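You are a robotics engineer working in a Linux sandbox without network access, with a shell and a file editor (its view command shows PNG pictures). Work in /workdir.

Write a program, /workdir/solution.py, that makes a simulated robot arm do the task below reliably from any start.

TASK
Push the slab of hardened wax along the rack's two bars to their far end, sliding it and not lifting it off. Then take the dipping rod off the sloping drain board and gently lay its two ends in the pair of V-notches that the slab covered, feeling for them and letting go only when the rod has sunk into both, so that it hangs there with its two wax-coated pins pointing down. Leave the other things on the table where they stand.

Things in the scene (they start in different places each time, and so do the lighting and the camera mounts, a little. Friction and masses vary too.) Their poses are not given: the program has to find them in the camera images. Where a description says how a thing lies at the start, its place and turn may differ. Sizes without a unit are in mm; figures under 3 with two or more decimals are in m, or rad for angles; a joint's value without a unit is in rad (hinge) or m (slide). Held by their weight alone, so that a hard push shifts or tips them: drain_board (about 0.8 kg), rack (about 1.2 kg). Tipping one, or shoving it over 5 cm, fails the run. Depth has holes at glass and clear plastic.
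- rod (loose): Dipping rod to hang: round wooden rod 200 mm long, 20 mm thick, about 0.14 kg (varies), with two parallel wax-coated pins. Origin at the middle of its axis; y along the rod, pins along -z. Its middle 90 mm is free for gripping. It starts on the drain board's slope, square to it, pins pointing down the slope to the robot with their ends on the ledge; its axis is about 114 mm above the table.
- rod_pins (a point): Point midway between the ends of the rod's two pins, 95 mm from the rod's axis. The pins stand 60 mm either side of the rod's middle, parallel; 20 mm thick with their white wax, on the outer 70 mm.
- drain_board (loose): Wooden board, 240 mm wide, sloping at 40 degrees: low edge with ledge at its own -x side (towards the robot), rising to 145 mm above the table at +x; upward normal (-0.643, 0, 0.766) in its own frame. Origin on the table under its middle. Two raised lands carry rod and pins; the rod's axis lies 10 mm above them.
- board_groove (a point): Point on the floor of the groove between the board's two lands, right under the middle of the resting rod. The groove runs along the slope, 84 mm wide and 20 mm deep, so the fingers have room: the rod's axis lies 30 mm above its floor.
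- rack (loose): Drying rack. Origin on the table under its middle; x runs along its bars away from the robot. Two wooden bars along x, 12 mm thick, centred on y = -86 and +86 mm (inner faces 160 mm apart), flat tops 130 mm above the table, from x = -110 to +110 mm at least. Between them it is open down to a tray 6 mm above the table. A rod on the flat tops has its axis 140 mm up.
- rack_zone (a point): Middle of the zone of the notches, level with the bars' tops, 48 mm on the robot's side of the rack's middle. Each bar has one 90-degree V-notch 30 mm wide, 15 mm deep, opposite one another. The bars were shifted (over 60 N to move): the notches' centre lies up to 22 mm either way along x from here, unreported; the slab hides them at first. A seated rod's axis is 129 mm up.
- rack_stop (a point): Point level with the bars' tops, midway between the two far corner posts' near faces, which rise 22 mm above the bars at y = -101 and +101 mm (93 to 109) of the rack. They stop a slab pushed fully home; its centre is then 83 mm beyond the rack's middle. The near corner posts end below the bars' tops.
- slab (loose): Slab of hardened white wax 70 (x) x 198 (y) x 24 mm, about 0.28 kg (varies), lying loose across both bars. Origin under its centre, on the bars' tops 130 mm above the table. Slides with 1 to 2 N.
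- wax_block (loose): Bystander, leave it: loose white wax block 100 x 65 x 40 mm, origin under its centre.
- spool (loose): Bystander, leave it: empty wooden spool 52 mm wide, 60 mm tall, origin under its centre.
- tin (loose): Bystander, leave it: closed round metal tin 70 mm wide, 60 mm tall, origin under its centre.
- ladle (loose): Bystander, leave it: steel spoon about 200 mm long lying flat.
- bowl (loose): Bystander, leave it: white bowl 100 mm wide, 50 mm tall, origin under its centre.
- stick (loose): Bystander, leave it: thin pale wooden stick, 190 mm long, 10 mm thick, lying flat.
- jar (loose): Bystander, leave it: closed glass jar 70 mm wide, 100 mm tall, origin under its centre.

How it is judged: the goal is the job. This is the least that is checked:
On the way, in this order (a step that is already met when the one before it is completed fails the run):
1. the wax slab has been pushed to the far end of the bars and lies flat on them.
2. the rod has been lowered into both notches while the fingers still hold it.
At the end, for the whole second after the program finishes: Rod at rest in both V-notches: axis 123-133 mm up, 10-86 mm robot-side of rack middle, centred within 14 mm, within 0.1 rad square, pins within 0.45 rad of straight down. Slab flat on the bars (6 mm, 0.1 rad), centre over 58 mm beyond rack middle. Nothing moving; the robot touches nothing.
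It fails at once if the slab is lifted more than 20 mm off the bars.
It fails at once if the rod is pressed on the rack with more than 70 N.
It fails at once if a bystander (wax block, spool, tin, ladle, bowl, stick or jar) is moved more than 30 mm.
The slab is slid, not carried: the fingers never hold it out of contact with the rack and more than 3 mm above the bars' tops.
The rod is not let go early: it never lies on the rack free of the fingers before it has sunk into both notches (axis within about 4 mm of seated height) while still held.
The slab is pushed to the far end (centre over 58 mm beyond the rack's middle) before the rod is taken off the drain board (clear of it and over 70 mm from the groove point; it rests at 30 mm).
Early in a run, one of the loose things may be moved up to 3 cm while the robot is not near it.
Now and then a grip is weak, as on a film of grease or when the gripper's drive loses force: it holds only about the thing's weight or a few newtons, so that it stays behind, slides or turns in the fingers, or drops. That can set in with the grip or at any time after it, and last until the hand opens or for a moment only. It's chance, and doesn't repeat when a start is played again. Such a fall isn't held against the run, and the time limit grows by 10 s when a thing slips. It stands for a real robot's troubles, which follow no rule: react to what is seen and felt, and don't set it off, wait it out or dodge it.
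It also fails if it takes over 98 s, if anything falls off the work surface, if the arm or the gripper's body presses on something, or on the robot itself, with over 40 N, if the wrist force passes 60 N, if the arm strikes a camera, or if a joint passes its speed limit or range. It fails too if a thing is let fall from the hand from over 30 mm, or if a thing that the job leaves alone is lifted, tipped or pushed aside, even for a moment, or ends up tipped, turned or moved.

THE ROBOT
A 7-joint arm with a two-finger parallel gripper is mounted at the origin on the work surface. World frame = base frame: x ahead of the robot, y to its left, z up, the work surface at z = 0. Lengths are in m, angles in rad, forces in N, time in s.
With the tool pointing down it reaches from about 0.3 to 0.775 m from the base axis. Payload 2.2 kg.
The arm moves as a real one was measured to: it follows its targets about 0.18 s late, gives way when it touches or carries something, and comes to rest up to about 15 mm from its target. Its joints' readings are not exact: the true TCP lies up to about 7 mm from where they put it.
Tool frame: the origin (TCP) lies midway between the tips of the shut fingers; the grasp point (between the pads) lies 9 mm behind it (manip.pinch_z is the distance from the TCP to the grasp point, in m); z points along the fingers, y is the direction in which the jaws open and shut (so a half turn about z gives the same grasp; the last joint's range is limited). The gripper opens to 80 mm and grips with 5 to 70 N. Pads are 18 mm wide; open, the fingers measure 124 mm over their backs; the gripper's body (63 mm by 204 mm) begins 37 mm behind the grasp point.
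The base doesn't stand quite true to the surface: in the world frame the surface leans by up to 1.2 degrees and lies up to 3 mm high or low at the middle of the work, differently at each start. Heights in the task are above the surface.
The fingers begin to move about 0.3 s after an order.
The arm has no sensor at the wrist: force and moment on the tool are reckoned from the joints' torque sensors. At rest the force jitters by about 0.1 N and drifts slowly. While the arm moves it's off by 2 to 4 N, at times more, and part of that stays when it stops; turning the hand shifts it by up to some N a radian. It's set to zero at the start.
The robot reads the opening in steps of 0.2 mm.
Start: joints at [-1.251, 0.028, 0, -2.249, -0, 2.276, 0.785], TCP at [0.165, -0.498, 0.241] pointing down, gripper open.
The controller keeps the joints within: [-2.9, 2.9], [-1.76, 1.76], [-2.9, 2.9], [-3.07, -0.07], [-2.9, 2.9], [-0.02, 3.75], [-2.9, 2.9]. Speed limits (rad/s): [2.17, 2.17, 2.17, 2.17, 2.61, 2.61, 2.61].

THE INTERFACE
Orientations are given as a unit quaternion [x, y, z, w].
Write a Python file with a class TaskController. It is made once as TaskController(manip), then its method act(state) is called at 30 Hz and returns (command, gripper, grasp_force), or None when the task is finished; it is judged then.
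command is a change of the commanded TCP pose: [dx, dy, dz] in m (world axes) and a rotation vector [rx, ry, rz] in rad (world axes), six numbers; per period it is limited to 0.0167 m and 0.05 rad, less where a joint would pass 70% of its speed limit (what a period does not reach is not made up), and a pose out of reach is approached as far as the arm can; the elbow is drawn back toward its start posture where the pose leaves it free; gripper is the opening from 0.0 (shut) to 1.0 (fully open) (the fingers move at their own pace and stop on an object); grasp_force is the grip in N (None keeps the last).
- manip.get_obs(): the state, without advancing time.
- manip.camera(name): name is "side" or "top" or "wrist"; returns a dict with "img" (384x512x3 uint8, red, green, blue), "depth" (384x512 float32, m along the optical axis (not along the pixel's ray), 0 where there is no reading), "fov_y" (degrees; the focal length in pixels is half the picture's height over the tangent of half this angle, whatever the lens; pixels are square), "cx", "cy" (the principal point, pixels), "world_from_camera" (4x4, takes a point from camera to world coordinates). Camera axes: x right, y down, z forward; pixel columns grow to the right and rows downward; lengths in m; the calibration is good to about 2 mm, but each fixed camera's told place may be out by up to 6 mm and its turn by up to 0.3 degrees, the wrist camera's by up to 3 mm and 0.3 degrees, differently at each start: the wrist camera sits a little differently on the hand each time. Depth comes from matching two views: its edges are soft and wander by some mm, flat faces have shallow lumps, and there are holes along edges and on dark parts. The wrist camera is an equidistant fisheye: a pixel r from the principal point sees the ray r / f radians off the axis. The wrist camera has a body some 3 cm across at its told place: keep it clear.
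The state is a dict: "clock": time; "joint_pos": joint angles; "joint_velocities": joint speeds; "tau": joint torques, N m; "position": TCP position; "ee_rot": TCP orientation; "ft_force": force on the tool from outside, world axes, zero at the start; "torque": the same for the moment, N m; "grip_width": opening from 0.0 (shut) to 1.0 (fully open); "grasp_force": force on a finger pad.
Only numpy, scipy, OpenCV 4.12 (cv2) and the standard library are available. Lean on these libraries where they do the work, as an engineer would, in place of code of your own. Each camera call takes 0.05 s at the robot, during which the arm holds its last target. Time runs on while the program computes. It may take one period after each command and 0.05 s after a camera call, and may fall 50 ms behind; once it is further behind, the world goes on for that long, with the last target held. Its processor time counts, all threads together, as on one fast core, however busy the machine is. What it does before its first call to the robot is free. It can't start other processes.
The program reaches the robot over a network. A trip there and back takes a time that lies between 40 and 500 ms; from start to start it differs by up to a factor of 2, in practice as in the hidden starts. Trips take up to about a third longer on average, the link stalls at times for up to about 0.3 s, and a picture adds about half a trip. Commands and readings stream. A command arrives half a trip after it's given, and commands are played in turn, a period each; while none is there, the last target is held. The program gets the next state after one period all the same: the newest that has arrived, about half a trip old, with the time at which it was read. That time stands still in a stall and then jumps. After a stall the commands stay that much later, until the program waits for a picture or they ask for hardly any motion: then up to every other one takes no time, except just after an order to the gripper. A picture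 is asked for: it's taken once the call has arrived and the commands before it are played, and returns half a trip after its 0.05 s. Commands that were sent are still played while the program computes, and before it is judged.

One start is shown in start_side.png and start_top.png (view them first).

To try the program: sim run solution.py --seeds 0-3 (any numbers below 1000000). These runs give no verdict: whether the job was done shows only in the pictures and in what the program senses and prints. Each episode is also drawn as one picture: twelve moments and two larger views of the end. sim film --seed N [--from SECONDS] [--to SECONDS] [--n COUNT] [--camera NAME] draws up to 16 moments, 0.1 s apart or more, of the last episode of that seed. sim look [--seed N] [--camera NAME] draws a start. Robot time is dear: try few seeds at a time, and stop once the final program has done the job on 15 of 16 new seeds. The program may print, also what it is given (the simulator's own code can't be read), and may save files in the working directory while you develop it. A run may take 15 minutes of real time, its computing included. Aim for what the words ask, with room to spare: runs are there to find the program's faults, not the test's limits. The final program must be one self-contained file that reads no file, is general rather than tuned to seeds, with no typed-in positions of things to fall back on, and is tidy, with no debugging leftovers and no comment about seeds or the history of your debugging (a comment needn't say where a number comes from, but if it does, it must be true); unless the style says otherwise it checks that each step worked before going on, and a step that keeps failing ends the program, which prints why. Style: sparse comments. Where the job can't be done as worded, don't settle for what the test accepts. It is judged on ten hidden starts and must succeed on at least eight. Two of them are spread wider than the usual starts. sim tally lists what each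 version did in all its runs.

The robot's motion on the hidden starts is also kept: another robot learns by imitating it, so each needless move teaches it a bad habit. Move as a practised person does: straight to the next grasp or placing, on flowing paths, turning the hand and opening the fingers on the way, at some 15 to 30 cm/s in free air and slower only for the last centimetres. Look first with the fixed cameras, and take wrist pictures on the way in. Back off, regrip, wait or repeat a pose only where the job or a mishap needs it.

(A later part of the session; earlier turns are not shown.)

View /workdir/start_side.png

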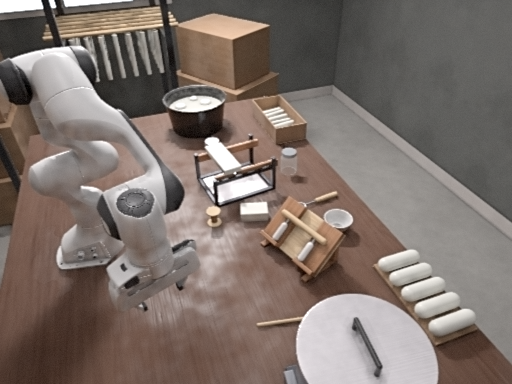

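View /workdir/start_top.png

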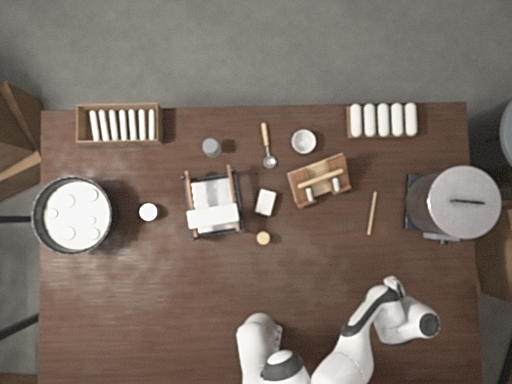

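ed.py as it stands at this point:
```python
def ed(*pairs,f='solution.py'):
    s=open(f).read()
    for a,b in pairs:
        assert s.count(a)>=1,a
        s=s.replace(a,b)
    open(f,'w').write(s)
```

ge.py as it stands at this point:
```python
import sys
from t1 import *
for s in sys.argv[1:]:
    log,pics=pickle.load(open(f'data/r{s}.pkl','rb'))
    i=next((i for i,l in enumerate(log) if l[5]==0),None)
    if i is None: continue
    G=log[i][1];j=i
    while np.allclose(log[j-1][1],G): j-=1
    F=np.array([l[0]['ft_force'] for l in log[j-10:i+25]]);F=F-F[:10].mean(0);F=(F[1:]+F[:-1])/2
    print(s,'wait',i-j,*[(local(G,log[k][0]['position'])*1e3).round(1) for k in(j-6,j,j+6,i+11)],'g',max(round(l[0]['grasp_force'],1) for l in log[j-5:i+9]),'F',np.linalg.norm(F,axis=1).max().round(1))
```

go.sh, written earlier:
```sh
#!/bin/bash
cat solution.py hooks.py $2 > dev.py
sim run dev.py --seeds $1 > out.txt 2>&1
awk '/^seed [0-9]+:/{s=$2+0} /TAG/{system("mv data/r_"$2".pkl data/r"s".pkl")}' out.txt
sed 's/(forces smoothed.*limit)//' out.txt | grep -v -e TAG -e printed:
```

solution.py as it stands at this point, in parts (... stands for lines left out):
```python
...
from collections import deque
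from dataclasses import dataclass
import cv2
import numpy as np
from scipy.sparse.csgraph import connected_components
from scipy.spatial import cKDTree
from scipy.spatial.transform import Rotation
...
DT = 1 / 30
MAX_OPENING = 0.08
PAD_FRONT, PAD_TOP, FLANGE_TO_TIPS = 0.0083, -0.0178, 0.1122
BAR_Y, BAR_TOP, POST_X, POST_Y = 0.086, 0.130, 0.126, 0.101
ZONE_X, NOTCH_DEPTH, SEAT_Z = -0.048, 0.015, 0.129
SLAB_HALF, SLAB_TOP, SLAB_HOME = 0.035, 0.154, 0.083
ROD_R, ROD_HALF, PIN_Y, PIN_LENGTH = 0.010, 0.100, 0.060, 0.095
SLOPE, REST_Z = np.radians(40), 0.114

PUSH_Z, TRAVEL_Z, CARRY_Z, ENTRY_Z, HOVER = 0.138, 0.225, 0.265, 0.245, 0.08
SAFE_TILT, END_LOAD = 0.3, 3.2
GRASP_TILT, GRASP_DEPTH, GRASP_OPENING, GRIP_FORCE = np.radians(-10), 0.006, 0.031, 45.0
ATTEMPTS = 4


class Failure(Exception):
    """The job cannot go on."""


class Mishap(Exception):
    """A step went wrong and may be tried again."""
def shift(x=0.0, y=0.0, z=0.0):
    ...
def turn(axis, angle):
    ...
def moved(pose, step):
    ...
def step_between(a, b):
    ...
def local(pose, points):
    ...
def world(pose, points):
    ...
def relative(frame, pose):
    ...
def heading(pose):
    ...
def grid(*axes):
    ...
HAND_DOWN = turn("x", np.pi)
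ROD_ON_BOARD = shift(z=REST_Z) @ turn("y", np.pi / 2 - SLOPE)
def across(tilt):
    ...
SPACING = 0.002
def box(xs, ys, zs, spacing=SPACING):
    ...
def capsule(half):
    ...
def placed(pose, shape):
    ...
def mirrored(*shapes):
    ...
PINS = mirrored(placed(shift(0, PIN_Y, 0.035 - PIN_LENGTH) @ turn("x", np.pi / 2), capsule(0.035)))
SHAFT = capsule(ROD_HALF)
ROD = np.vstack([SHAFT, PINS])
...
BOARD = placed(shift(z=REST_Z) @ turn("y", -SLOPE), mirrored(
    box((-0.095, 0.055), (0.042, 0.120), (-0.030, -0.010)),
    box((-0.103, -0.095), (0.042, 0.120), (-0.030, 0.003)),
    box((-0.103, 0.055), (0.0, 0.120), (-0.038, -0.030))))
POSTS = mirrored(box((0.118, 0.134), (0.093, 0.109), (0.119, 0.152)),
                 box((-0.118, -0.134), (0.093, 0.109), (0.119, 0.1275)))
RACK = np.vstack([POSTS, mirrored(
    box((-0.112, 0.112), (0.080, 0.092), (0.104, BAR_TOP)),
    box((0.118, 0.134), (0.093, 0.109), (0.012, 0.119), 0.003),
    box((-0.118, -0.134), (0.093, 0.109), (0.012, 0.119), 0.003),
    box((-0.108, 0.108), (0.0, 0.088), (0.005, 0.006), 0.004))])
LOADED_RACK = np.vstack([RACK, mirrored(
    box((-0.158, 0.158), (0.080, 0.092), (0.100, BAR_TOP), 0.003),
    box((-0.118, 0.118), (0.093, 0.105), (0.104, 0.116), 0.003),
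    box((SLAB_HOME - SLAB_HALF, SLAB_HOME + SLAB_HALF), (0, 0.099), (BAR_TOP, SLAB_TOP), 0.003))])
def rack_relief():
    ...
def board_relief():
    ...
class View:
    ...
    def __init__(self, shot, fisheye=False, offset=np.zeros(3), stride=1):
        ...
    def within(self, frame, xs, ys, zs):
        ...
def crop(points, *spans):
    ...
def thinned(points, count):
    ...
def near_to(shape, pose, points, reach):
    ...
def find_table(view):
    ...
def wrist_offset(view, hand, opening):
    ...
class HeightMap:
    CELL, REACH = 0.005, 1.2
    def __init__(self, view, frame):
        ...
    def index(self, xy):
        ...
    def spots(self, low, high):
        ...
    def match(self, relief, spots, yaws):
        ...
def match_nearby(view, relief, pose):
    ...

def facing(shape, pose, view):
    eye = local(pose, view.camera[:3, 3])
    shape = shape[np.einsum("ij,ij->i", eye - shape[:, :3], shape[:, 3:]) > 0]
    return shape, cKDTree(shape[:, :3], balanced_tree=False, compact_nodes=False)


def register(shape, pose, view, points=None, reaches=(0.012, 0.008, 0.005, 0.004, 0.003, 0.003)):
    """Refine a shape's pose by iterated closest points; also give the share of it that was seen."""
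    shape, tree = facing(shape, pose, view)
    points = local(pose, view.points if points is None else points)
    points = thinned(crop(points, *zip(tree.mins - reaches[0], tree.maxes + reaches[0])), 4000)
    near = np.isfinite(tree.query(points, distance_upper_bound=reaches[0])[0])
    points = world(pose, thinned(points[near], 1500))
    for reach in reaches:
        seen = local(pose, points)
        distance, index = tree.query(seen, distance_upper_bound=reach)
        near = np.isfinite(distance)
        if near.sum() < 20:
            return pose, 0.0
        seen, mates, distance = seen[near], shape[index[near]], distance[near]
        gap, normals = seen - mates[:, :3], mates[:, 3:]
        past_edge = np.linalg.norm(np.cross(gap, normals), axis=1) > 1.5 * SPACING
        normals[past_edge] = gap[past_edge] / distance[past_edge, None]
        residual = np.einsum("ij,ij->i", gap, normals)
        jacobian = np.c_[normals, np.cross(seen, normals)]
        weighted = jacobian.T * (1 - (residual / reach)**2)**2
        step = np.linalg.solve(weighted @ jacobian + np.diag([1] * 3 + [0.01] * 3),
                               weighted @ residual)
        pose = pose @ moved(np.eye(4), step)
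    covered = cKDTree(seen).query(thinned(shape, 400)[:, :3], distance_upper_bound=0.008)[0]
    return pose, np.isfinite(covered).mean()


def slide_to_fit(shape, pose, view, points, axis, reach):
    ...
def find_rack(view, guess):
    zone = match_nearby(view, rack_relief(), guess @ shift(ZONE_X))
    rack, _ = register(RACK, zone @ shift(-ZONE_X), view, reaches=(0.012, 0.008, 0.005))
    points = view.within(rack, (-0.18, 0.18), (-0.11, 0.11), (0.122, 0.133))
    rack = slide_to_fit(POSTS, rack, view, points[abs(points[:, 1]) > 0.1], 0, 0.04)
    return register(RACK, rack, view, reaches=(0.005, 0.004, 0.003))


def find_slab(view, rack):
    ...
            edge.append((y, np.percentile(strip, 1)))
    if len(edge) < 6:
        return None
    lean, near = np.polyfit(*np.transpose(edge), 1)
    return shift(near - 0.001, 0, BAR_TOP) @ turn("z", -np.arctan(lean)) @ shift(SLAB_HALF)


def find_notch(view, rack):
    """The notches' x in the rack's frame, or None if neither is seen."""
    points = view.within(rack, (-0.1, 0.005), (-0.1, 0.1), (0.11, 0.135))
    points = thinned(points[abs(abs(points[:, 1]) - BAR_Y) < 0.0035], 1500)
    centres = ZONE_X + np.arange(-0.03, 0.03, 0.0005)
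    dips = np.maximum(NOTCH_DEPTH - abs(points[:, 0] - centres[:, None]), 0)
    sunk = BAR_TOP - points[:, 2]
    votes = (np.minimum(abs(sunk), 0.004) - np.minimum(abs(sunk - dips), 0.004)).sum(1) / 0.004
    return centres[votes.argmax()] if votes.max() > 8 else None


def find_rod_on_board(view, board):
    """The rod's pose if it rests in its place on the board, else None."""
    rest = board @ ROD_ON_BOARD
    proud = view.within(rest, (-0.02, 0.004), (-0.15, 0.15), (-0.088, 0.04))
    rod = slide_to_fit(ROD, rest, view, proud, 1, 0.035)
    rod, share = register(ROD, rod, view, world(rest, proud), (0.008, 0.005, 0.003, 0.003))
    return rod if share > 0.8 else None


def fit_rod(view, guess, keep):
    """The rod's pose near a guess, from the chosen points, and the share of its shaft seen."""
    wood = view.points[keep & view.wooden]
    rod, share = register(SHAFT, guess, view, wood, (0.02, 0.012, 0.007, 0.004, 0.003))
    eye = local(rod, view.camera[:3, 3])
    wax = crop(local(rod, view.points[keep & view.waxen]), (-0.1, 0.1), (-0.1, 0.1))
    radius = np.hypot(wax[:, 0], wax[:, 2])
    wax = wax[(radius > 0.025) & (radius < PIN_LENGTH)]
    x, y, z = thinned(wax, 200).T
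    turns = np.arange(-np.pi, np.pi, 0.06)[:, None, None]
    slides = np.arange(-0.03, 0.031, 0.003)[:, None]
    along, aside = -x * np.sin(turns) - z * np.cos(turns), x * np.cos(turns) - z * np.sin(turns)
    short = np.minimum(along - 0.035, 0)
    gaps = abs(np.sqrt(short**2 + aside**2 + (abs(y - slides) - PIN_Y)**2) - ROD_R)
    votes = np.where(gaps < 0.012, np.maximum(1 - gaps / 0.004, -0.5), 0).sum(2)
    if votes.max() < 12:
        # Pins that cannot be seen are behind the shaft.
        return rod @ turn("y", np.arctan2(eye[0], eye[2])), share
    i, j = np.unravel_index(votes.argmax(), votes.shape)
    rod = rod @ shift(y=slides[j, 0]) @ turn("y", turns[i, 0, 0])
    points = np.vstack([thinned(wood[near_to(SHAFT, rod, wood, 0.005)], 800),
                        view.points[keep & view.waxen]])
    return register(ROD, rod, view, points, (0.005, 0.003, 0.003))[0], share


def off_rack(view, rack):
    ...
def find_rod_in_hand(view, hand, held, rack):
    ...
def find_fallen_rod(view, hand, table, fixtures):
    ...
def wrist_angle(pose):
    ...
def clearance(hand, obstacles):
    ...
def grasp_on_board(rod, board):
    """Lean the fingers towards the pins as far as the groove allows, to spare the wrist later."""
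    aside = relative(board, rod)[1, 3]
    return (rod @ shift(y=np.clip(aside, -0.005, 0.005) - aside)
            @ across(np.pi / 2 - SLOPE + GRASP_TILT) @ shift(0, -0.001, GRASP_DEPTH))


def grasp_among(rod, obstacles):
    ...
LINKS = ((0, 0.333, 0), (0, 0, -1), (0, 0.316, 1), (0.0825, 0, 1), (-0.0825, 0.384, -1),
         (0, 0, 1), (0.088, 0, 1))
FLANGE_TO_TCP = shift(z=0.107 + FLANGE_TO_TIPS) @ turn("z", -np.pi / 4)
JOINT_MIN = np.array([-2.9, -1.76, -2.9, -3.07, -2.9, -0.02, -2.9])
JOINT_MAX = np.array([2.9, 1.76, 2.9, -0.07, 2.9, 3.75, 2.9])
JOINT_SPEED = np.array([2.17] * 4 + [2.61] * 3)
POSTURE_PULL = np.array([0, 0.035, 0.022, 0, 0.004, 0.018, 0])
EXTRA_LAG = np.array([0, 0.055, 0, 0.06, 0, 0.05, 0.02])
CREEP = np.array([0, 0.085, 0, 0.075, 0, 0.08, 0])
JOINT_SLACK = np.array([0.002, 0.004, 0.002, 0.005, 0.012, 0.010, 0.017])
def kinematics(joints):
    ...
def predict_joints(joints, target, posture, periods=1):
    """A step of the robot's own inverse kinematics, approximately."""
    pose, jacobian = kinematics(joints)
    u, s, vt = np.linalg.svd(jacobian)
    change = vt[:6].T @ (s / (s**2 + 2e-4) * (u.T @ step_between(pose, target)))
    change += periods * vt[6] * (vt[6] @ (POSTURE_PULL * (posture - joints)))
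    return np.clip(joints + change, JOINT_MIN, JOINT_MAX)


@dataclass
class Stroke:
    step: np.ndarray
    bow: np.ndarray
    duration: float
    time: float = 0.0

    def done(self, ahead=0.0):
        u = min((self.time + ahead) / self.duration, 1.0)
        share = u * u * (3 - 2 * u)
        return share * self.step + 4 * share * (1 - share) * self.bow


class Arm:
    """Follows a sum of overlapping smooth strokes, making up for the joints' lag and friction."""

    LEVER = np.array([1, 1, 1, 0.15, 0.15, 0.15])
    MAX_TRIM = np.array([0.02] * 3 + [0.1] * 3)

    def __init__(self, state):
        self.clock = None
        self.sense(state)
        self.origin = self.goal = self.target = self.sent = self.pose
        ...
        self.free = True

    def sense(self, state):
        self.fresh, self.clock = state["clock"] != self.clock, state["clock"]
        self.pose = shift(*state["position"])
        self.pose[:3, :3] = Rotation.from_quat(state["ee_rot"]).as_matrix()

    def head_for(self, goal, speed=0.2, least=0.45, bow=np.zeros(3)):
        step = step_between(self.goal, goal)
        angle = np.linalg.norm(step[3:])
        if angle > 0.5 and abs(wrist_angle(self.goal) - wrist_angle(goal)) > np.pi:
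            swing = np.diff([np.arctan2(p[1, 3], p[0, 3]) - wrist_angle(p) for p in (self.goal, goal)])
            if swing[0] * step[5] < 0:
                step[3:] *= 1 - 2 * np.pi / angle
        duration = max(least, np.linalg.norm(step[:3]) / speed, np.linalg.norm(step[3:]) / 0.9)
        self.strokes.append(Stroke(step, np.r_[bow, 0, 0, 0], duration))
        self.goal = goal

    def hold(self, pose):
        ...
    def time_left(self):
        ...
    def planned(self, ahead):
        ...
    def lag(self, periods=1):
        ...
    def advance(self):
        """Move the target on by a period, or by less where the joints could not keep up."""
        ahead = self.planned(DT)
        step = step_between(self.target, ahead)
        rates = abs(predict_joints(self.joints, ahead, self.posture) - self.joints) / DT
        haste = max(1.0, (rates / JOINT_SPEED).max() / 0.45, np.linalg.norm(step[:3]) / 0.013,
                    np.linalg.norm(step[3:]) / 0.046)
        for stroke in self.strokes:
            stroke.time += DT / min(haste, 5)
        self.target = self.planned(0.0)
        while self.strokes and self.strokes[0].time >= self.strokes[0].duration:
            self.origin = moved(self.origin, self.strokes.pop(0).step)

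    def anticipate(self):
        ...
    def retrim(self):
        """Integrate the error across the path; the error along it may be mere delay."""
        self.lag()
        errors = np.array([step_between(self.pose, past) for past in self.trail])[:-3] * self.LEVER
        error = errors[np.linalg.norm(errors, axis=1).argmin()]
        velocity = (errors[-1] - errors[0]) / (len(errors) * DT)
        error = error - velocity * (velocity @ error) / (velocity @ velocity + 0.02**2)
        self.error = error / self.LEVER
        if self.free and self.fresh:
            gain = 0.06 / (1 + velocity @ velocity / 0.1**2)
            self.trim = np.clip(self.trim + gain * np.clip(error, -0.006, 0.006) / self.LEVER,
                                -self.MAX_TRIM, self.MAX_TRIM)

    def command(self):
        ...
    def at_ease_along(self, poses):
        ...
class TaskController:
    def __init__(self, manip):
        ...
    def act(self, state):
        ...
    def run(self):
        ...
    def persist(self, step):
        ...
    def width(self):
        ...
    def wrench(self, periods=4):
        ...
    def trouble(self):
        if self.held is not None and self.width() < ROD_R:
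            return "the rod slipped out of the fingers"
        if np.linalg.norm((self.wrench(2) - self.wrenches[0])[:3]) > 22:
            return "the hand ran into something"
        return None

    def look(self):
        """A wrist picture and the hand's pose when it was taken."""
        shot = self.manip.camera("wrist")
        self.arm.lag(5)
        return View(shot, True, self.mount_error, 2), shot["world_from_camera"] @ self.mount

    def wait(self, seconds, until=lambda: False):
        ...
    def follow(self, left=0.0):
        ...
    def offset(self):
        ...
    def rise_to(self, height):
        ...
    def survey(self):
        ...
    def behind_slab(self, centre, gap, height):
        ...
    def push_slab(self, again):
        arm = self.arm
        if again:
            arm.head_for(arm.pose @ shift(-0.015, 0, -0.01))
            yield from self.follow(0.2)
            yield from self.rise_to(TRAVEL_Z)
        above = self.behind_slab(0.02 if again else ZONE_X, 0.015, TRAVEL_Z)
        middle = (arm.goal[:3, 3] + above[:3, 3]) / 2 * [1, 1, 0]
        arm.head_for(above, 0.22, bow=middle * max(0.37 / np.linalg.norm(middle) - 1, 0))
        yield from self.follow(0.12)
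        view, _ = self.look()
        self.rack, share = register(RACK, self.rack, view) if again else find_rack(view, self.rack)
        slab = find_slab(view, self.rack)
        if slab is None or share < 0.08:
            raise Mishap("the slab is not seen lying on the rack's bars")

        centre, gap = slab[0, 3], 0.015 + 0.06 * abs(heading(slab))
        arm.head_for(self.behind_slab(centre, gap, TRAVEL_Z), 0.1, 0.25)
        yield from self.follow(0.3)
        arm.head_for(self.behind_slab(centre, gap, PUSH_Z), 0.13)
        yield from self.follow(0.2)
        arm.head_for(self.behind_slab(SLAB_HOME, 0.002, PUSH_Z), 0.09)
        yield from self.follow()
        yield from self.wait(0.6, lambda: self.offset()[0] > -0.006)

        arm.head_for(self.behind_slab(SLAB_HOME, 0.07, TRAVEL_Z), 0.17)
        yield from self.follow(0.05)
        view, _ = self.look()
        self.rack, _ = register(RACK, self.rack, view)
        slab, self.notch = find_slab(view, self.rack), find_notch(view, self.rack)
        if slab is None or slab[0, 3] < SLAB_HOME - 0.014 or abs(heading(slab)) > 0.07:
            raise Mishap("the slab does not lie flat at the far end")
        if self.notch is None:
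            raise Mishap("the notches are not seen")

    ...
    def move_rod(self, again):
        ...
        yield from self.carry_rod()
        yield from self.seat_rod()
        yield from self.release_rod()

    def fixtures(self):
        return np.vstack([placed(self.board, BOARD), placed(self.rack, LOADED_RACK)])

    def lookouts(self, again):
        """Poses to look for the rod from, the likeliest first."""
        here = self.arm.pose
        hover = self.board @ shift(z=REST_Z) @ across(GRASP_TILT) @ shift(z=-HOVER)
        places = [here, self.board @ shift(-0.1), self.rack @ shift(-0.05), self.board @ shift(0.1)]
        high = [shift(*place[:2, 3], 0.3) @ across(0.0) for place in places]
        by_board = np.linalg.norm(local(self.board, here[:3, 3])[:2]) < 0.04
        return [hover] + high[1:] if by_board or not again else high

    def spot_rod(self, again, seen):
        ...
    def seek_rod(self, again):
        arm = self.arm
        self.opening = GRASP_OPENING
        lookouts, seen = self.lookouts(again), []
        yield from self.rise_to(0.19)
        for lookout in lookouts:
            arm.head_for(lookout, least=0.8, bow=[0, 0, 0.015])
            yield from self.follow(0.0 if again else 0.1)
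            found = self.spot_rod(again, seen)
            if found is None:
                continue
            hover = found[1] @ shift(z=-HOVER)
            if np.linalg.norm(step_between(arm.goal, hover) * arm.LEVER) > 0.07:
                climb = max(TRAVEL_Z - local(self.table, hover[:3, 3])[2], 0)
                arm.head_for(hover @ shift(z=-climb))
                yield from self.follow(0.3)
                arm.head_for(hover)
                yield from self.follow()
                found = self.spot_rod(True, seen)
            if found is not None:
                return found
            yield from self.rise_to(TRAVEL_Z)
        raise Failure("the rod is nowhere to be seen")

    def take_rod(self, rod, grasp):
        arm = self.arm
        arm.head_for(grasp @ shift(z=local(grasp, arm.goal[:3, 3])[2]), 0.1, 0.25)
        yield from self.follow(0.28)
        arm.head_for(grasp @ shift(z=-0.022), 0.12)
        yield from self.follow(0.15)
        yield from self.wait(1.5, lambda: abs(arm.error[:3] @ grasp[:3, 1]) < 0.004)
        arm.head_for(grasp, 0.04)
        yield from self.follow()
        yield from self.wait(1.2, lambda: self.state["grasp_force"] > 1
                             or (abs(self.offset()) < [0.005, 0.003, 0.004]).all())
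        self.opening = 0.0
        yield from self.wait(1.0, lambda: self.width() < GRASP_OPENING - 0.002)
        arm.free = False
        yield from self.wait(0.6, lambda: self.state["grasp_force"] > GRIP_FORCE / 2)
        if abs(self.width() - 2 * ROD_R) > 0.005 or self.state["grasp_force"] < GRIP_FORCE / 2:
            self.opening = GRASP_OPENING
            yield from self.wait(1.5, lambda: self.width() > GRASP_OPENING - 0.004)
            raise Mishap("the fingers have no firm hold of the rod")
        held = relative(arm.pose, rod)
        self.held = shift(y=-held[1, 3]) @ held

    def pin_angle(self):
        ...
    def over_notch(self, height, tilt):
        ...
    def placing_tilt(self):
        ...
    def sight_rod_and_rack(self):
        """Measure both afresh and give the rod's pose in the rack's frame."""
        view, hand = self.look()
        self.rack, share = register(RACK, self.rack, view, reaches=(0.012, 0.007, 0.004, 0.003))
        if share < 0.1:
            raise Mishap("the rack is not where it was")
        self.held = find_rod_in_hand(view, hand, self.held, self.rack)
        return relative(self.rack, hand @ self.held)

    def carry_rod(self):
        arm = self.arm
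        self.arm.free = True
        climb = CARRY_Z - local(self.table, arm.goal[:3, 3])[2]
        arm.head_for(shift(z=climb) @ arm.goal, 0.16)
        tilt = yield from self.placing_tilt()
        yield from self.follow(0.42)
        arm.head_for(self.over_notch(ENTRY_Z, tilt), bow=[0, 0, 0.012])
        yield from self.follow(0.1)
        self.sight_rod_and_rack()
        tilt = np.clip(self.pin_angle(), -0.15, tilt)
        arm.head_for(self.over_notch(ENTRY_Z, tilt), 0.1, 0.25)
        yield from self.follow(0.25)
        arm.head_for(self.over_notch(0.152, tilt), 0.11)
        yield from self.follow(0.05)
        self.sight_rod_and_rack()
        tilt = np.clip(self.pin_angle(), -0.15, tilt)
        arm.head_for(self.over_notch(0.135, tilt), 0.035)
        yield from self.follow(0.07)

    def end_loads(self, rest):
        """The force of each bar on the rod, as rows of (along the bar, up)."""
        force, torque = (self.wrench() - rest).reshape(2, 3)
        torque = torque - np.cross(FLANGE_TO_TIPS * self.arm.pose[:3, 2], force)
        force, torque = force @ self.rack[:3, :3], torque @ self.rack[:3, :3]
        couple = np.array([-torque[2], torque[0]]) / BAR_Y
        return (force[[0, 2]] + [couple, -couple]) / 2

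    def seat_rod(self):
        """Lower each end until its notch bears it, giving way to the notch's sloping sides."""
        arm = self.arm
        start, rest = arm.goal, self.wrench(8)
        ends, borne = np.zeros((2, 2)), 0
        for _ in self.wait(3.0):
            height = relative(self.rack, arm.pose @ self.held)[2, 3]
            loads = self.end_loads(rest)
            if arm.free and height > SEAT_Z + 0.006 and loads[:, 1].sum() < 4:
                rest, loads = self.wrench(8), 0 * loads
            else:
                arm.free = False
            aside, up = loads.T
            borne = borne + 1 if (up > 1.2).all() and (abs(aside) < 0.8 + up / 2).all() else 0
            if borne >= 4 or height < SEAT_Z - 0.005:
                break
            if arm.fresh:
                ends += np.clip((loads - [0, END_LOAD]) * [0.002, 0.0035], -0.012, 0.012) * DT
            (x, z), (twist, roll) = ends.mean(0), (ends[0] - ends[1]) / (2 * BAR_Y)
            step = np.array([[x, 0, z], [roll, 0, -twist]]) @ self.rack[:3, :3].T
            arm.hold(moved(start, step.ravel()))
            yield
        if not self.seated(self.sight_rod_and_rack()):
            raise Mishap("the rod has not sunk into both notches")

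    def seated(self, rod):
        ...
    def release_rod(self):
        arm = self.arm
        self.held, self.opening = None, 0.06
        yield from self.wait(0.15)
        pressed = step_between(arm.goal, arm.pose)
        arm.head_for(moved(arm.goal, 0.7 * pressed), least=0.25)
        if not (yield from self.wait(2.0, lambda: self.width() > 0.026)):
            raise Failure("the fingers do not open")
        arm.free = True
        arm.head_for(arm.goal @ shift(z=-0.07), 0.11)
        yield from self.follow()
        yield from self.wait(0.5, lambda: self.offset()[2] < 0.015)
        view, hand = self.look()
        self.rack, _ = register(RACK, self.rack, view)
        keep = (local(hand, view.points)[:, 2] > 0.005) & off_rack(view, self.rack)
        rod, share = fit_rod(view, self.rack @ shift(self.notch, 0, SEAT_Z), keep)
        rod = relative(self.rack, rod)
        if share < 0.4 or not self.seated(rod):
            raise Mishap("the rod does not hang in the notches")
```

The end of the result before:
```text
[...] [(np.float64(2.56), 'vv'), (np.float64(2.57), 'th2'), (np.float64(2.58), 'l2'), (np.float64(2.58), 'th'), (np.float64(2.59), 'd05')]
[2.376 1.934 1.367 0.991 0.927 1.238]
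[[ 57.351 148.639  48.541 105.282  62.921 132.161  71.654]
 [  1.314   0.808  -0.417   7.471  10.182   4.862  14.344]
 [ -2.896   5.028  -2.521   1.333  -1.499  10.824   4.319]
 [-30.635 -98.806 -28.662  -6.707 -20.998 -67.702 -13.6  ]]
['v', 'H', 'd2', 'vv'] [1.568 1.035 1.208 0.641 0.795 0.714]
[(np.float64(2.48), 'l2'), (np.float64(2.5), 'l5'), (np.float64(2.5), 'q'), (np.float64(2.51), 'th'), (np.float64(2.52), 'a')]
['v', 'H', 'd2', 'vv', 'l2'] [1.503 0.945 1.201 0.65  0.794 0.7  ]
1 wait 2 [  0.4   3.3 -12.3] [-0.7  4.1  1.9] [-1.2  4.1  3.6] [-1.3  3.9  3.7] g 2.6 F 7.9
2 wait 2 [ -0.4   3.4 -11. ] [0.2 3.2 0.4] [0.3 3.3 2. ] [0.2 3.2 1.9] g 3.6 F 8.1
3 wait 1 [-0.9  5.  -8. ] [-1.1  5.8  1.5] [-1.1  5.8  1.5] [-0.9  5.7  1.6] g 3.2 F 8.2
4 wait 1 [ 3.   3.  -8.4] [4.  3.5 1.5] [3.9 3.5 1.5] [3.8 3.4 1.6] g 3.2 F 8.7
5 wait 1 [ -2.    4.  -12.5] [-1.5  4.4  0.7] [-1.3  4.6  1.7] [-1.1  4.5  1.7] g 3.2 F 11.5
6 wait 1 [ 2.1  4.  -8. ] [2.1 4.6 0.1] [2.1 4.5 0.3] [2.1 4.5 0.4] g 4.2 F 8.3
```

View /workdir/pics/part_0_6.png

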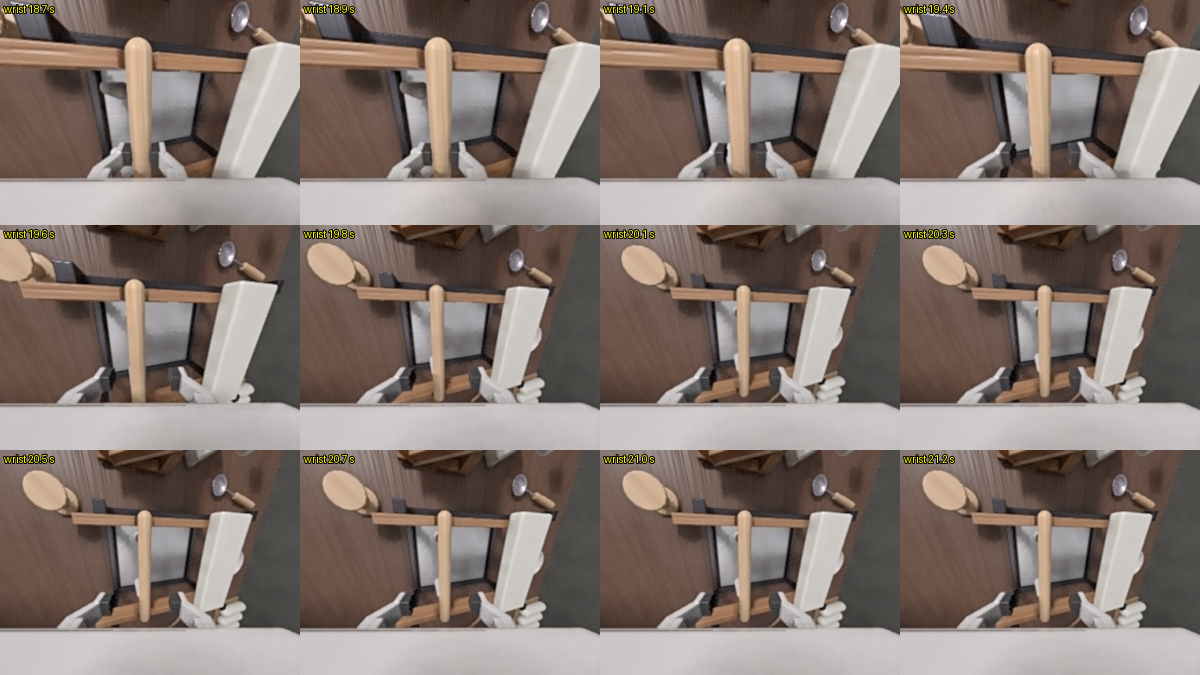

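```bash
cd /workdir; python3 - <<'E'
from ed import ed
s=open('solution.py').read()
def between(a,b): return s[s.index(a):s.index(b)] if b else s[s.index(a):]
ed((between('    for reach in reaches:','    covered ='),'''    for reach in reaches:
        for _ in range(6):
            seen = local(pose, points)
            distance, index = tree.query(seen, distance_upper_bound=reach)
            near = np.isfinite(distance)
            if near.sum() < 20:
                return pose, 0.0
            seen = seen[near]
            step = aligning_step(seen, shape[index[near]], reach)
            pose = pose @ moved(np.eye(4), step)
            if np.linalg.norm(step * LEVER) < 0.1 * reach:
                break
'''),
('''def register(shape, pose, view, points=None, reaches=(0.012, 0.008, 0.005, 0.004, 0.003, 0.003)):''',
'''def aligning_step(seen, mates, reach):
    gap, normals = seen - mates[:, :3], mates[:, 3:]
    past_edge = np.linalg.norm(np.cross(gap, normals), axis=1) > 1.5 * SPACING
    normals[past_edge] = gap[past_edge] / np.linalg.norm(gap[past_edge], axis=1, keepdims=True)
    residual = np.einsum("ij,ij->i", gap, normals)
    jacobian = np.c_[normals, np.cross(seen, normals)]
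    weighted = jacobian.T * (1 - (residual / reach)**2)**2
    return np.linalg.solve(weighted @ jacobian + np.diag(LEVER**2), weighted @ residual)


def register(shape, pose, view, points=None, reaches=(0.012, 0.006, 0.003)):'''),
('reaches=(0.012, 0.008, 0.005)','reaches=(0.012, 0.006)'),('reaches=(0.005, 0.004, 0.003)','reaches=(0.005, 0.003)'),
('(0.008, 0.005, 0.003, 0.003)','(0.008, 0.005, 0.003)'),('(0.02, 0.012, 0.007, 0.004, 0.003)','(0.02, 0.008, 0.003)'),('(0.005, 0.003, 0.003)','(0.005, 0.003)'),
(', reaches=(0.012, 0.007, 0.004, 0.003)',''),
('    LEVER = np.array([1, 1, 1, 0.15, 0.15, 0.15])\n',''),('self.LEVER','LEVER'),('arm.LEVER','LEVER'),
('ATTEMPTS = 4\n','ATTEMPTS = 4\nLEVER = np.array([1, 1, 1, 0.15, 0.15, 0.15])  # weighs turns against shifts\n'),
('np.radians(-10)','np.radians(-15)'),('np.clip(aside, -0.005, 0.005)','np.clip(aside, -0.003, 0.003)'),
('''    bow: np.ndarray
''','''    bow: np.ndarray
    drift: np.ndarray
'''),
('''least=0.45, bow=np.zeros(3)):
''','''least=0.45, bow=(0, 0, 0), drift=0.0):
        """Add a stroke; `drift` is how far the arm is known to stray outwards during it."""
'''),
('''        self.strokes.append(Stroke(step, np.r_[bow, 0, 0, 0], duration))''','''        outwards = np.r_[goal[:2, 3] / np.linalg.norm(goal[:2, 3]), 0, 0, 0, 0]
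        self.strokes.append(Stroke(step, np.r_[bow, 0, 0, 0], drift * outwards, duration))'''),
('''            stroke.time += DT / min(haste, 5)
''','''            spent = min(DT / min(haste, 5), stroke.duration - stroke.time)
            stroke.time += spent
            self.trim = self.trim - stroke.drift * spent / stroke.duration
'''),
('self.strokes[0].time >= self.strokes[0].duration:','self.strokes[0].time > self.strokes[0].duration - 1e-6:'),
('grasp @ shift(z=-0.022), 0.12)','grasp @ shift(z=-0.022), 0.12, drift=0.005)'),
('self.over_notch(0.152, tilt), 0.11)','self.over_notch(0.152, tilt), 0.11, drift=-0.005)'),
('0.006, 0.031','0.0055, 0.031'),
('def look(self):','def look(self, stride=2):'),('self.mount_error, 2)','self.mount_error, stride)'),
(between('        centre, gap = slab','    # The rod\n'),'''        if not slab_is_home(slab):
            centre, gap = slab[0, 3], 0.015 + 0.06 * abs(heading(slab))
            arm.head_for(self.behind_slab(centre, gap, TRAVEL_Z), 0.1, 0.25)
            yield from self.follow(0.3)
            arm.head_for(self.behind_slab(centre, gap, PUSH_Z), 0.13)
            yield from self.follow(0.2)
            arm.head_for(self.behind_slab(SLAB_HOME, 0.003, PUSH_Z), 0.09)
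            yield from self.follow()
            yield from self.wait(0.6, lambda: self.offset()[0] > -0.006)

        arm.head_for(self.behind_slab(SLAB_HOME, 0.07, TRAVEL_Z), 0.17)
        yield from self.follow(0.1)
        arm.head_for(self.above_board(), least=0.8, bow=(0, 0, 0.015))
        yield from self.wait(0.27)
        view, _ = self.look(stride=1)
        self.rack, _ = register(RACK, self.rack, view, view.points[::3])
        slab, self.notch = find_slab(view, self.rack), find_notch(view, self.rack)
        if slab is None or not slab_is_home(slab):
            raise Mishap("the slab does not lie flat at the far end")
        if self.notch is None:
            raise Mishap("the notches are not seen")

'''),
('''def find_notch''','''def slab_is_home(slab):
    return slab[0, 3] > SLAB_HOME - 0.014 and abs(heading(slab)) < 0.07


def find_notch'''),
('''    def lookouts(''','''    def above_board(self):
        return self.board @ shift(z=REST_Z) @ across(GRASP_TILT) @ shift(z=-HOVER)

    def lookouts('''),
('''        hover = self.board @ shift(z=REST_Z) @ across(GRASP_TILT) @ shift(z=-HOVER)
''',''),('return [hover] + high','return [self.above_board()] + high'),
('''        yield from self.rise_to(0.19)
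        for lookout in lookouts:
            arm.head_for(lookout, least=0.8, bow=[0, 0, 0.015])
''','''        yield from self.rise_to(0.19)
        for lookout in lookouts:
            if not np.allclose(arm.goal, lookout):
                arm.head_for(lookout, least=0.8)
'''),
(between('            aside, up = loads.T','            if arm.fresh:'),'''            borne = borne + 1 if loads[:, 1].min() > 1 and loads[:, 1].sum() > 3.5 else 0
            # Loaded short of the bottom, it gets a second to slide down the notches' sides.
            if borne >= (3 if height < SEAT_Z + 0.0015 else 30) or height < SEAT_Z - 0.004:
                break
'''),
(between('''        yield from self.wait(0.5, lambda: self.offset()[2] < 0.015)''',None),'''        yield from self.wait(0.5)
        leans = []
        while len(leans) < 3 or (np.ptp(leans[-3:]) > 0.02 and len(leans) < 15):
            rod = self.sight_hanging_rod()
            leans.append(np.arctan2(rod[0, 2], rod[2, 2]))
            yield
        if not self.seated(rod) or abs(np.median(leans[-3:])) > 0.35:
            raise Mishap("the rod does not hang plumb in the notches")

    def sight_hanging_rod(self):
        view, hand = self.look()
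        self.rack, _ = register(RACK, self.rack, view)
        keep = (local(hand, view.points)[:, 2] > 0.005) & off_rack(view, self.rack)
        rod, share = fit_rod(view, self.rack @ shift(self.notch, 0, SEAT_Z), keep)
        if share < 0.4:
            raise Mishap("the rod has left the notches")
        return relative(self.rack, rod)
'''))
ed(("    def end_loads","""    def sight_hanging_rod(s):
        r=super().sight_hanging_rod();print('%5.2f hang'%s.state['clock'],_p(r));return r
    def end_loads"""),f='hooks.py')
ed(('Arm.LEVER','LEVER'),f='jm3.py')
E
./go.sh 6-11; python3 ge.py 6 7 8 9 10 11
```

```text
seed 6: ran (24.94 s)
  peaks : {'wrist_N': 32.65, 'joint_speed': 0.38}
    top: rack [ 497.9 -131.9   12.4] [-0.04  -0.002  0.013] board [490.  180.   11.9] [-0.12  -0.003  0.013]
     2.12 find_rack (85ms) [ 511.9 -131.1    5.6] [-0.064 -0.012  0.013] 0.18
     2.12 find_slab (8ms) [-51.1   0.7 130. ] [0.02 0.   0.  ]
     5.47 find_slab (27ms) [ 94.    0.1 130. ] [0.004 0.    0.   ]
     5.47 find_notch (12ms) -56.0 rack [ 502.7 -131.     5.6] [-0.069 -0.012  0.003]
     6.99 find_rod_on_board (43ms) [ -0.2  -4.6 114. ] [-0.001  0.001  0.874] board [498.1 184.4   5.2] [-0.099 -0.012 -0.004]
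          tilt 0.30
    10.74 find_rod_in_hand (67ms) hand in rod [ 6.3 -0.9 -8.4] [-0.004 -0.007 -0.613] rod in rack [-58.4  19.8 247.2] [-0.004 -0.002  0.336]
    11.70 find_rod_in_hand (63ms) hand in rod [ 6.3 -1.  -8.3] [-0.003 -0.008 -0.615] rod in rack [-69.9  -5.  156.5] [-0.005 -0.     0.325]
    14.60 find_rod_in_hand (95ms) hand in rod [ 6.3 -0.6 -8.5] [ 0.018  0.027 -0.612] rod in rack [-48.6  -2.  140.2] [ 0.016 -0.001  0.281]
    14.60 seated False [-48.6  -2.  140.2] [ 0.016 -0.001  0.281] loads [-1.   2.6  0.   3.1]
    At 14.6 s: the rod has not sunk into both notches.
          tilt 0.30
    15.80 find_rod_in_hand (75ms) hand in rod [ 6.1 -1.  -8.4] [-0.006 -0.005 -0.613] rod in rack [-49.7   6.  271. ] [0.04  0.067 0.309]
    16.75 find_rod_in_hand (63ms) hand in rod [ 6.3 -1.  -8.4] [-0.003 -0.006 -0.615] rod in rack [-56.9  -8.1 155.6] [-0.018 -0.004  0.335]
    20.33 find_rod_in_hand (59ms) hand in rod [ 6.3 -1.1 -8.6] [ 0.004 -0.017 -0.615] rod in rack [-50.   -3.4 139.9] [ 0.009 -0.003  0.291]
    20.33 seated False [-50.   -3.4 139.9] [ 0.009 -0.003  0.291] loads [-0.   0.1  0.1  0.2]
    At 20.3 s: the rod has not sunk into both notches.
          tilt 0.30
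    At 21.1 s: the hand ran into something.
          tilt 0.30
    21.80 find_rod_in_hand (71ms) hand in rod [ 6.3 -1.  -8.3] [-0.002 -0.008 -0.613] rod in rack [-69.6  11.  247.1] [0.022 0.025 0.391]
    22.76 find_rod_in_hand (55ms) hand in rod [ 6.4 -1.1 -8.4] [-0.002 -0.006 -0.611] rod in rack [-69.1   0.1 140.7] [-0.003 -0.006  0.378]
    At 23.6 s: the hand ran into something.
    Giving up: after 4 tries, the hand ran into something.
seed 7: ran (37.91 s, 0.21 s of it while the program computed)
  peaks : {'wrist_N': 15.94, 'joint_speed': 0.49}
    top: rack [457.5 315.7  -4.2] [ 0.12   0.014 -0.016] board [ 640.  -170.    -9.4] [ 0.04   0.015 -0.014]
     3.92 find_rack (91ms) [466.5 317.9   9.3] [ 0.134  0.008 -0.022] 0.28
     3.92 find_slab (12ms) [-48.9   0.1 130. ] [0.003 0.    0.   ]
     7.08 find_slab (23ms) [ 89.6  -0.2 130. ] [-0.005  0.     0.   ]
     7.08 find_notch (11ms) -18.5 rack [460.7 315.8   7.8] [ 0.134  0.008 -0.03 ]
     9.68 find_rod_on_board (43ms) [  0.3  -1.6 114.4] [ 0.001 -0.     0.87 ] board [ 646.1 -177.8    1.9] [ 0.067 -0.01  -0.018]
          tilt 0.45
    14.38 find_rod_in_hand (65ms) hand in rod [ 6.2 -2.6 -8.7] [-0.001  0.001 -0.612] rod in rack [-36.8  -9.8 247.3] [0.014 0.008 0.172]
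    15.59 find_rod_in_hand (71ms) hand in rod [ 6.2 -2.5 -8.7] [-0.001  0.    -0.615] rod in rack [-25.7   2.  161.8] [-0.007  0.004  0.186]
    18.49 find_rod_in_hand (67ms) hand in rod [ 6.3 -2.2 -8.7] [ 0.007  0.013 -0.611] rod in rack [-19.2   1.  129.6] [0.004 0.004 0.144]
    18.49 seated True [-19.2   1.  129.6] [0.004 0.004 0.144] loads [-1.   2.1  0.1  1.4]
    20.32 hang [-26.5   1.7 129.6] [-0.    -0.003  0.102]
    20.52 hang [-26.8   1.6 129.5] [ 0.004 -0.002  0.101]
    20.72 hang [-26.4   1.7 129.5] [ 0.003 -0.003  0.101]
    20.93 seated False [-26.4   1.7 129.5] [ 0.003 -0.003  0.101] loads [-1.   2.1  0.1  1.4]
    At 20.9 s: the rod does not hang plumb in the notches.
    22.12 find_fallen_rod (459ms) [453.3 314.6 137.5] [0.128 0.005 0.074]
    22.12 grasp_among (60ms) [453.5 314.6 132. ] [-1.443  0.026 -3.136]
    23.02 find_fallen_rod (441ms) [451.  315.8 137.5] [0.135 0.007 0.044]
    23.02 grasp_among (79ms) [451.3 315.8 132. ] [-1.437  0.056 -3.135]
          tilt 0.10
    26.43 find_rod_in_hand (21ms) hand in rod [ 1.  -0.3 -6.5] [-0.002  0.005 -0.128] rod in rack [-15.1   8.5 267.7] [0.011 0.014 0.06 ]
    27.40 find_rod_in_hand (18ms) hand in rod [ 0.9 -0.2 -6.5] [-0.003  0.005 -0.128] rod in rack [-14.7  -1.5 160. ] [-0.004 -0.012  0.039]
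    29.20 find_rod_in_hand (19ms) hand in rod [ 0.9 -0.3 -6.5] [-0.008 -0.007 -0.132] rod in rack [-14.6   0.6 139.3] [ 0.001 -0.001  0.026]
    29.20 seated False [-14.6   0.6 139.3] [ 0.001 -0.001  0.026] loads [-0.3  1.9 -1.1  2.7]
    At 29.2 s: the rod has not sunk into both notches.
          tilt 0.13
    30.12 find_rod_in_hand (19ms) hand in rod [ 1.  -0.4 -6.5] [-0.003  0.004 -0.128] rod in rack [-16.9   3.3 262.9] [-0.007 -0.009 -0.003]
    31.10 find_rod_in_hand (19ms) hand in rod [ 1.  -0.1 -6.4] [-0.003  0.003 -0.128] rod in rack [-17.1  -0.8 156.5] [-0.002 -0.003  0.01 ]
    32.87 find_rod_in_hand (23ms) hand in rod [ 0.9 -0.3 -6.5] [-0.007 -0.014 -0.131] rod in rack [-14.7   0.1 139.2] [ 0.    -0.001 -0.007]
    32.87 seated False [-14.7   0.1 139.2] [ 0.    -0.001 -0.007] loads [-0.7  2.4 -1.1  3. ]
    At 32.9 s: the rod has not sunk into both notches.
          tilt 0.13
    33.80 find_rod_in_hand (23ms) hand in rod [ 1.  -0.2 -6.5] [-0.003  0.003 -0.128] rod in rack [-16.4   1.4 261.5] [-0.019 -0.027 -0.025]
    34.77 find_rod_in_hand (23ms) hand in rod [ 1.  -0.3 -6.4] [-0.002  0.003 -0.129] rod in rack [-17.2   1.  154.2] [-0.    -0.01   0.008]
    36.41 find_rod_in_hand (30ms) hand in rod [ 1.1 -0.5 -6.5] [-0.001 -0.012 -0.128] rod in rack [-14.2   0.4 139.4] [-0.006 -0.001 -0.01 ]
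    36.41 seated False [-14.2   0.4 139.4] [-0.006 -0.001 -0.01 ] loads [ 0.1  2.7 -1.7  3.3]
    At 36.4 s: the rod has not sunk into both notches.
    Giving up: after 4 tries, the rod has not sunk into both notches.
seed 8: ran (21.06 s)
  peaks : {'wrist_N': 5.5, 'joint_speed': 0.38}
    top: rack [ 458.  -201.9   -3.1] [-0.04  -0.002  0.007] board [440.  180.   -3.7] [-0.28  -0.004  0.006]
     1.78 find_rack (85ms) [ 463.9 -205.1    3.3] [-0.051 -0.023  0.006] 0.23
     1.78 find_slab (12ms) [-49.9  -0.1 130. ] [-0.004  0.     0.   ]
     5.18 find_slab (23ms) [ 79.4  -0.  130. ] [-0.001  0.     0.   ]
     5.18 find_notch (15ms) -59.0 rack [ 466.1 -205.5    3.8] [-0.053 -0.023 -0.002]
     7.11 find_rod_on_board (35ms) [ -0.   -3.  113.9] [-0.001  0.001  0.876] board [449.5 181.    1.3] [-0.268 -0.013 -0.016]
          tilt 0.30
    At 9.2 s: the rod slipped out of the fingers.
    10.01 find_rod_on_board (35ms) [ -0.1  -2.1 113.9] [-0.     0.     0.872] board [450.3 181.    1.7] [-0.266 -0.013 -0.017]
          tilt 0.30
    14.05 find_rod_in_hand (67ms) hand in rod [ 5.6 -1.  -7.4] [ 0.003 -0.002 -0.609] rod in rack [-61.9  21.1 249.1] [-0.025 -0.001  0.329]
    15.01 find_rod_in_hand (63ms) hand in rod [ 5.5 -1.1 -7.4] [ 0.001 -0.002 -0.609] rod in rack [-64.6  -4.7 155.2] [-0.001 -0.01   0.325]
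    17.17 find_rod_in_hand (91ms) hand in rod [ 5.8 -1.4 -8.1] [ 0.015  0.014 -0.593] rod in rack [-59.2   0.5 129.1] [ 0.001 -0.001  0.279]
    17.17 seated True [-59.2   0.5 129.1] [ 0.001 -0.001  0.279] loads [-0.8  1.9 -1.1  1.9]
    19.00 hang [-59.1   0.8 129.3] [-0.    -0.001  0.021]
    19.31 hang [-59.3   0.8 129.2] [ 0.004 -0.002  0.024]
    19.50 hang [-59.8   0.8 129.3] [-0.001 -0.002  0.026]
    19.68 seated True [-59.8   0.8 129.3] [-0.001 -0.002  0.026] loads [-0.8  1.9 -1.1  1.9]
    Done: the slab is at the far end and the rod hangs in both notches.
seed 9: ran (23.46 s)
  peaks : {'wrist_N': 34.41, 'joint_speed': 0.47}
    top: rack [557.6  95.7   4.9] [ 0.12  -0.006  0.012] board [ 550. -180.    7.] [ 0.12  -0.006  0.012]
     3.16 find_rack (83ms) [562.4  87.4   4. ] [ 0.166 -0.022 -0.001] 0.27
     3.16 find_slab (8ms) [-51.4   0.8 130. ] [0.024 0.    0.   ]
     6.38 find_slab (19ms) [ 91.4  -0.1 130. ] [-0.003  0.     0.   ]
     6.38 find_notch (11ms) -46.5 rack [553.3  85.4   2.8] [ 0.165 -0.021 -0.004]
     8.20 find_rod_on_board (39ms) [  0.   -0.5 113.9] [0.    0.001 0.873] board [ 550.9 -190.1    4.1] [ 0.096 -0.027  0.006]
          tilt 0.30
    11.84 find_rod_in_hand (66ms) hand in rod [ 6.5 -0.8 -9.3] [ 0.001  0.003 -0.61 ] rod in rack [-48.7 -21.1 249.7] [-0.005 -0.019  0.335]
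    12.82 find_rod_in_hand (71ms) hand in rod [ 6.6 -0.7 -9.3] [ 0.002  0.002 -0.61 ] rod in rack [-57.1  -1.7 159.3] [-0.003  0.004  0.322]
    16.46 find_rod_in_hand (54ms) hand in rod [ 6.7 -0.6 -9.5] [-0.007  0.002 -0.612] rod in rack [-45.5  -0.8 138.1] [0.006 0.002 0.29 ]
    16.46 seated False [-45.5  -0.8 138.1] [0.006 0.002 0.29 ] loads [-0.4  0.7 -0.1  0.7]
    At 16.5 s: the rod has not sunk into both notches.
          tilt 0.37
    At 17.1 s: the hand ran into something.
          tilt 0.37
    17.77 find_rod_in_hand (51ms) hand in rod [ 6.5 -0.6 -9.3] [ 0.     0.003 -0.612] rod in rack [-48.   -3.3 248.4] [-0.009  0.     0.322]
    18.73 find_rod_in_hand (59ms) hand in rod [ 6.6 -0.7 -9.4] [ 0.001  0.004 -0.612] rod in rack [-49.2  -0.7 139.5] [0.001 0.011 0.284]
    19.64 find_rod_in_hand (63ms) hand in rod [ 6.6 -0.7 -9.4] [ 0.     0.002 -0.611] rod in rack [-45.9   0.1 130.2] [0.004 0.008 0.235]
    19.64 seated True [-45.9   0.1 130.2] [0.004 0.008 0.235] loads [-0.2  1.5 -0.6  2.7]
    21.48 hang [-48.9   1.1 128.8] [0.002 0.    0.066]
    21.68 hang [-48.2   1.2 128.8] [-0.     0.     0.065]
    21.88 hang [-52.1   0.8 128.8] [-0.002  0.     0.067]
    22.08 seated True [-52.1   0.8 128.8] [-0.002  0.     0.067] loads [-0.2  1.5 -0.6  2.7]
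    Done: the slab is at the far end and the rod hangs in both notches.
seed 10: ran (9.68 s)
  peaks : {'wrist_N': 3.21, 'joint_speed': 0.34}
    top: rack [ 527.6 -184.2  -11.1] [0.12  0.013 0.013] board [560.  150.   -7.9] [0.12  0.013 0.013]
     1.96 find_rack (76ms) [ 515.4 -149.1   -2.9] [0.29  0.028 0.03 ] 0.05
     1.96 find_slab (8ms) [-47.8  -4.8 130. ] [-0.138  0.     0.   ]
    At 2.0 s: the slab is not seen lying on the rack's bars.
     3.03 find_slab (8ms) [-39.2  -6.1 130. ] [-0.174  0.     0.   ]
     6.68 find_slab (11ms) None
     6.68 find_notch (12ms) -44.0 rack [ 507.  -164.8    4.7] [ 0.444 -0.008  0.006]
    At 6.7 s: the slab does not lie flat at the far end.
     7.44 find_slab (3ms) None
    At 7.4 s: the slab is not seen lying on the rack's bars.
     8.19 find_slab (3ms) None
    At 8.2 s: the slab is not seen lying on the rack's bars.
    Giving up: after 4 tries, the slab is not seen lying on the rack's bars.
seed 11: ran (27.48 s)
  peaks : {'wrist_N': 35.43, 'joint_speed': 0.48}
    top: rack [ 457.6 -285.7    1.4] [-0.12  -0.008 -0.005] board [390.  290.   -3.6] [ 0.04  -0.008 -0.004]
     1.52 find_rack (59ms) [ 466.7 -293.7    1. ] [-0.146 -0.029 -0.011] 0.22
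     1.52 find_slab (3ms) [-46.6   0.7 130. ] [0.02 0.   0.  ]
     4.68 find_slab (23ms) [ 89.1  -0.1 130. ] [-0.004  0.     0.   ]
     4.68 find_notch (11ms) -31.0 rack [ 458.9 -292.7    1.6] [-0.148 -0.029 -0.017]
     7.38 find_rod_on_board (48ms) [  0.   -1.5 114. ] [0.    0.001 0.871] board [411.6 293.7  -4.6] [ 0.03  -0.016 -0.032]
          tilt 0.30
    12.41 find_rod_in_hand (67ms) hand in rod [ 5.1 -2.3 -6.8] [ 0.004 -0.007 -0.611] rod in rack [-47.3  10.2 246.6] [-0.007 -0.017  0.317]
    13.38 find_rod_in_hand (63ms) hand in rod [ 5.1 -2.3 -6.8] [ 0.004 -0.007 -0.609] rod in rack [-33.9  -3.9 157.2] [-0.003 -0.012  0.332]
    15.07 find_rod_in_hand (67ms) hand in rod [ 4.9 -2.1 -6.9] [ 0.009  0.008 -0.606] rod in rack [-28.2  -4.2 139.2] [-0.003  0.003  0.286]
    15.07 seated False [-28.2  -4.2 139.2] [-0.003  0.003  0.286] loads [-0.5  3.5 -0.2  3.3]
    At 15.1 s: the rod has not sunk into both notches.
          tilt 0.53
    16.10 find_rod_in_hand (64ms) hand in rod [ 4.9 -2.3 -7. ] [ 0.001 -0.004 -0.607] rod in rack [-22.1  -2.6 270.4] [0.02  0.025 0.144]
    17.12 find_rod_in_hand (63ms) hand in rod [ 5.  -2.4 -6.9] [ 0.002 -0.005 -0.607] rod in rack [-33.4   2.2 160.3] [0.005 0.01  0.099]
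    20.73 find_rod_in_hand (67ms) hand in rod [ 5.1 -2.3 -6.9] [-0.003 -0.019 -0.613] rod in rack [-29.9  -1.1 137.9] [0.001 0.006 0.064]
    20.73 seated False [-29.9  -1.1 137.9] [0.001 0.006 0.064] loads [-0.   0.3 -0.1  0.3]
    At 20.7 s: the rod has not sunk into both notches.
          tilt 0.30
    At 21.4 s: the hand ran into something.
          tilt 0.37
    22.37 find_rod_in_hand (60ms) hand in rod [ 5.2 -2.2 -6.9] [ 0.004 -0.008 -0.611] rod in rack [-33.8   5.5 230.8] [0.007 0.02  0.213]
    23.33 find_rod_in_hand (63ms) hand in rod [ 5.  -2.3 -6.9] [ 0.001 -0.007 -0.611] rod in rack [-37.6  -3.  144. ] [-0.002 -0.018  0.282]
    25.99 find_rod_in_hand (71ms) hand in rod [ 5.  -2.  -6.9] [ 0.008  0.002 -0.607] rod in rack [-39.   -4.9 130.4] [-0.001  0.004  0.216]
    25.99 seated False [-39.   -4.9 130.4] [-0.001  0.004  0.216] loads [0.6 4.1 0.2 2. ]
    At 26.0 s: the rod has not sunk into both notches.
    Giving up: after 4 tries, the rod has not sunk into both notches.
seed 6 drawn, picture: /workdir/pics/film_32_6.png
seed 7 drawn, picture: /workdir/pics/film_32_7.png
seed 8 drawn, picture: /workdir/pics/film_32_8.png
seed 9 drawn, picture: /workdir/pics/film_32_9.png
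seed 10 drawn, picture: /workdir/pics/film_32_10.png
seed 11 drawn, picture: /workdir/pics/film_32_11.png
6 run
6 wait 1 [ 1.4  0.8 -6.5] [0.5 0.2 2. ] [0.4 0.2 4.3] [0.3 0.2 4.3] g 3.5 F 7.7
7 wait 1 [ 0.7  4.2 -7.4] [1.1 3.5 1.9] [1.1 3.3 1.8] [0.9 2.9 2.3] g 4.3 F 6.9
8 wait 1 [ -1.6  -0.  -12.2] [-1.4 -0.3  0.4] [-0.9 -0.5  4.4] [-1.  -0.5  4.4] g 1.9 F 3.6
9 wait 1 [ 0.4  1.9 -7.3] [0.6 0.7 1.1] [ 0.4 -0.6  6.2] [ 0.6 -0.3  6.6] g 0.0 F 2.8
11 wait 1 [ -2.4   1.5 -10. ] [-1.3  0.8  1.2] [-0.9  0.7  3.2] [-0.9  0.7  3.1] g 3.3 F 8.9
```

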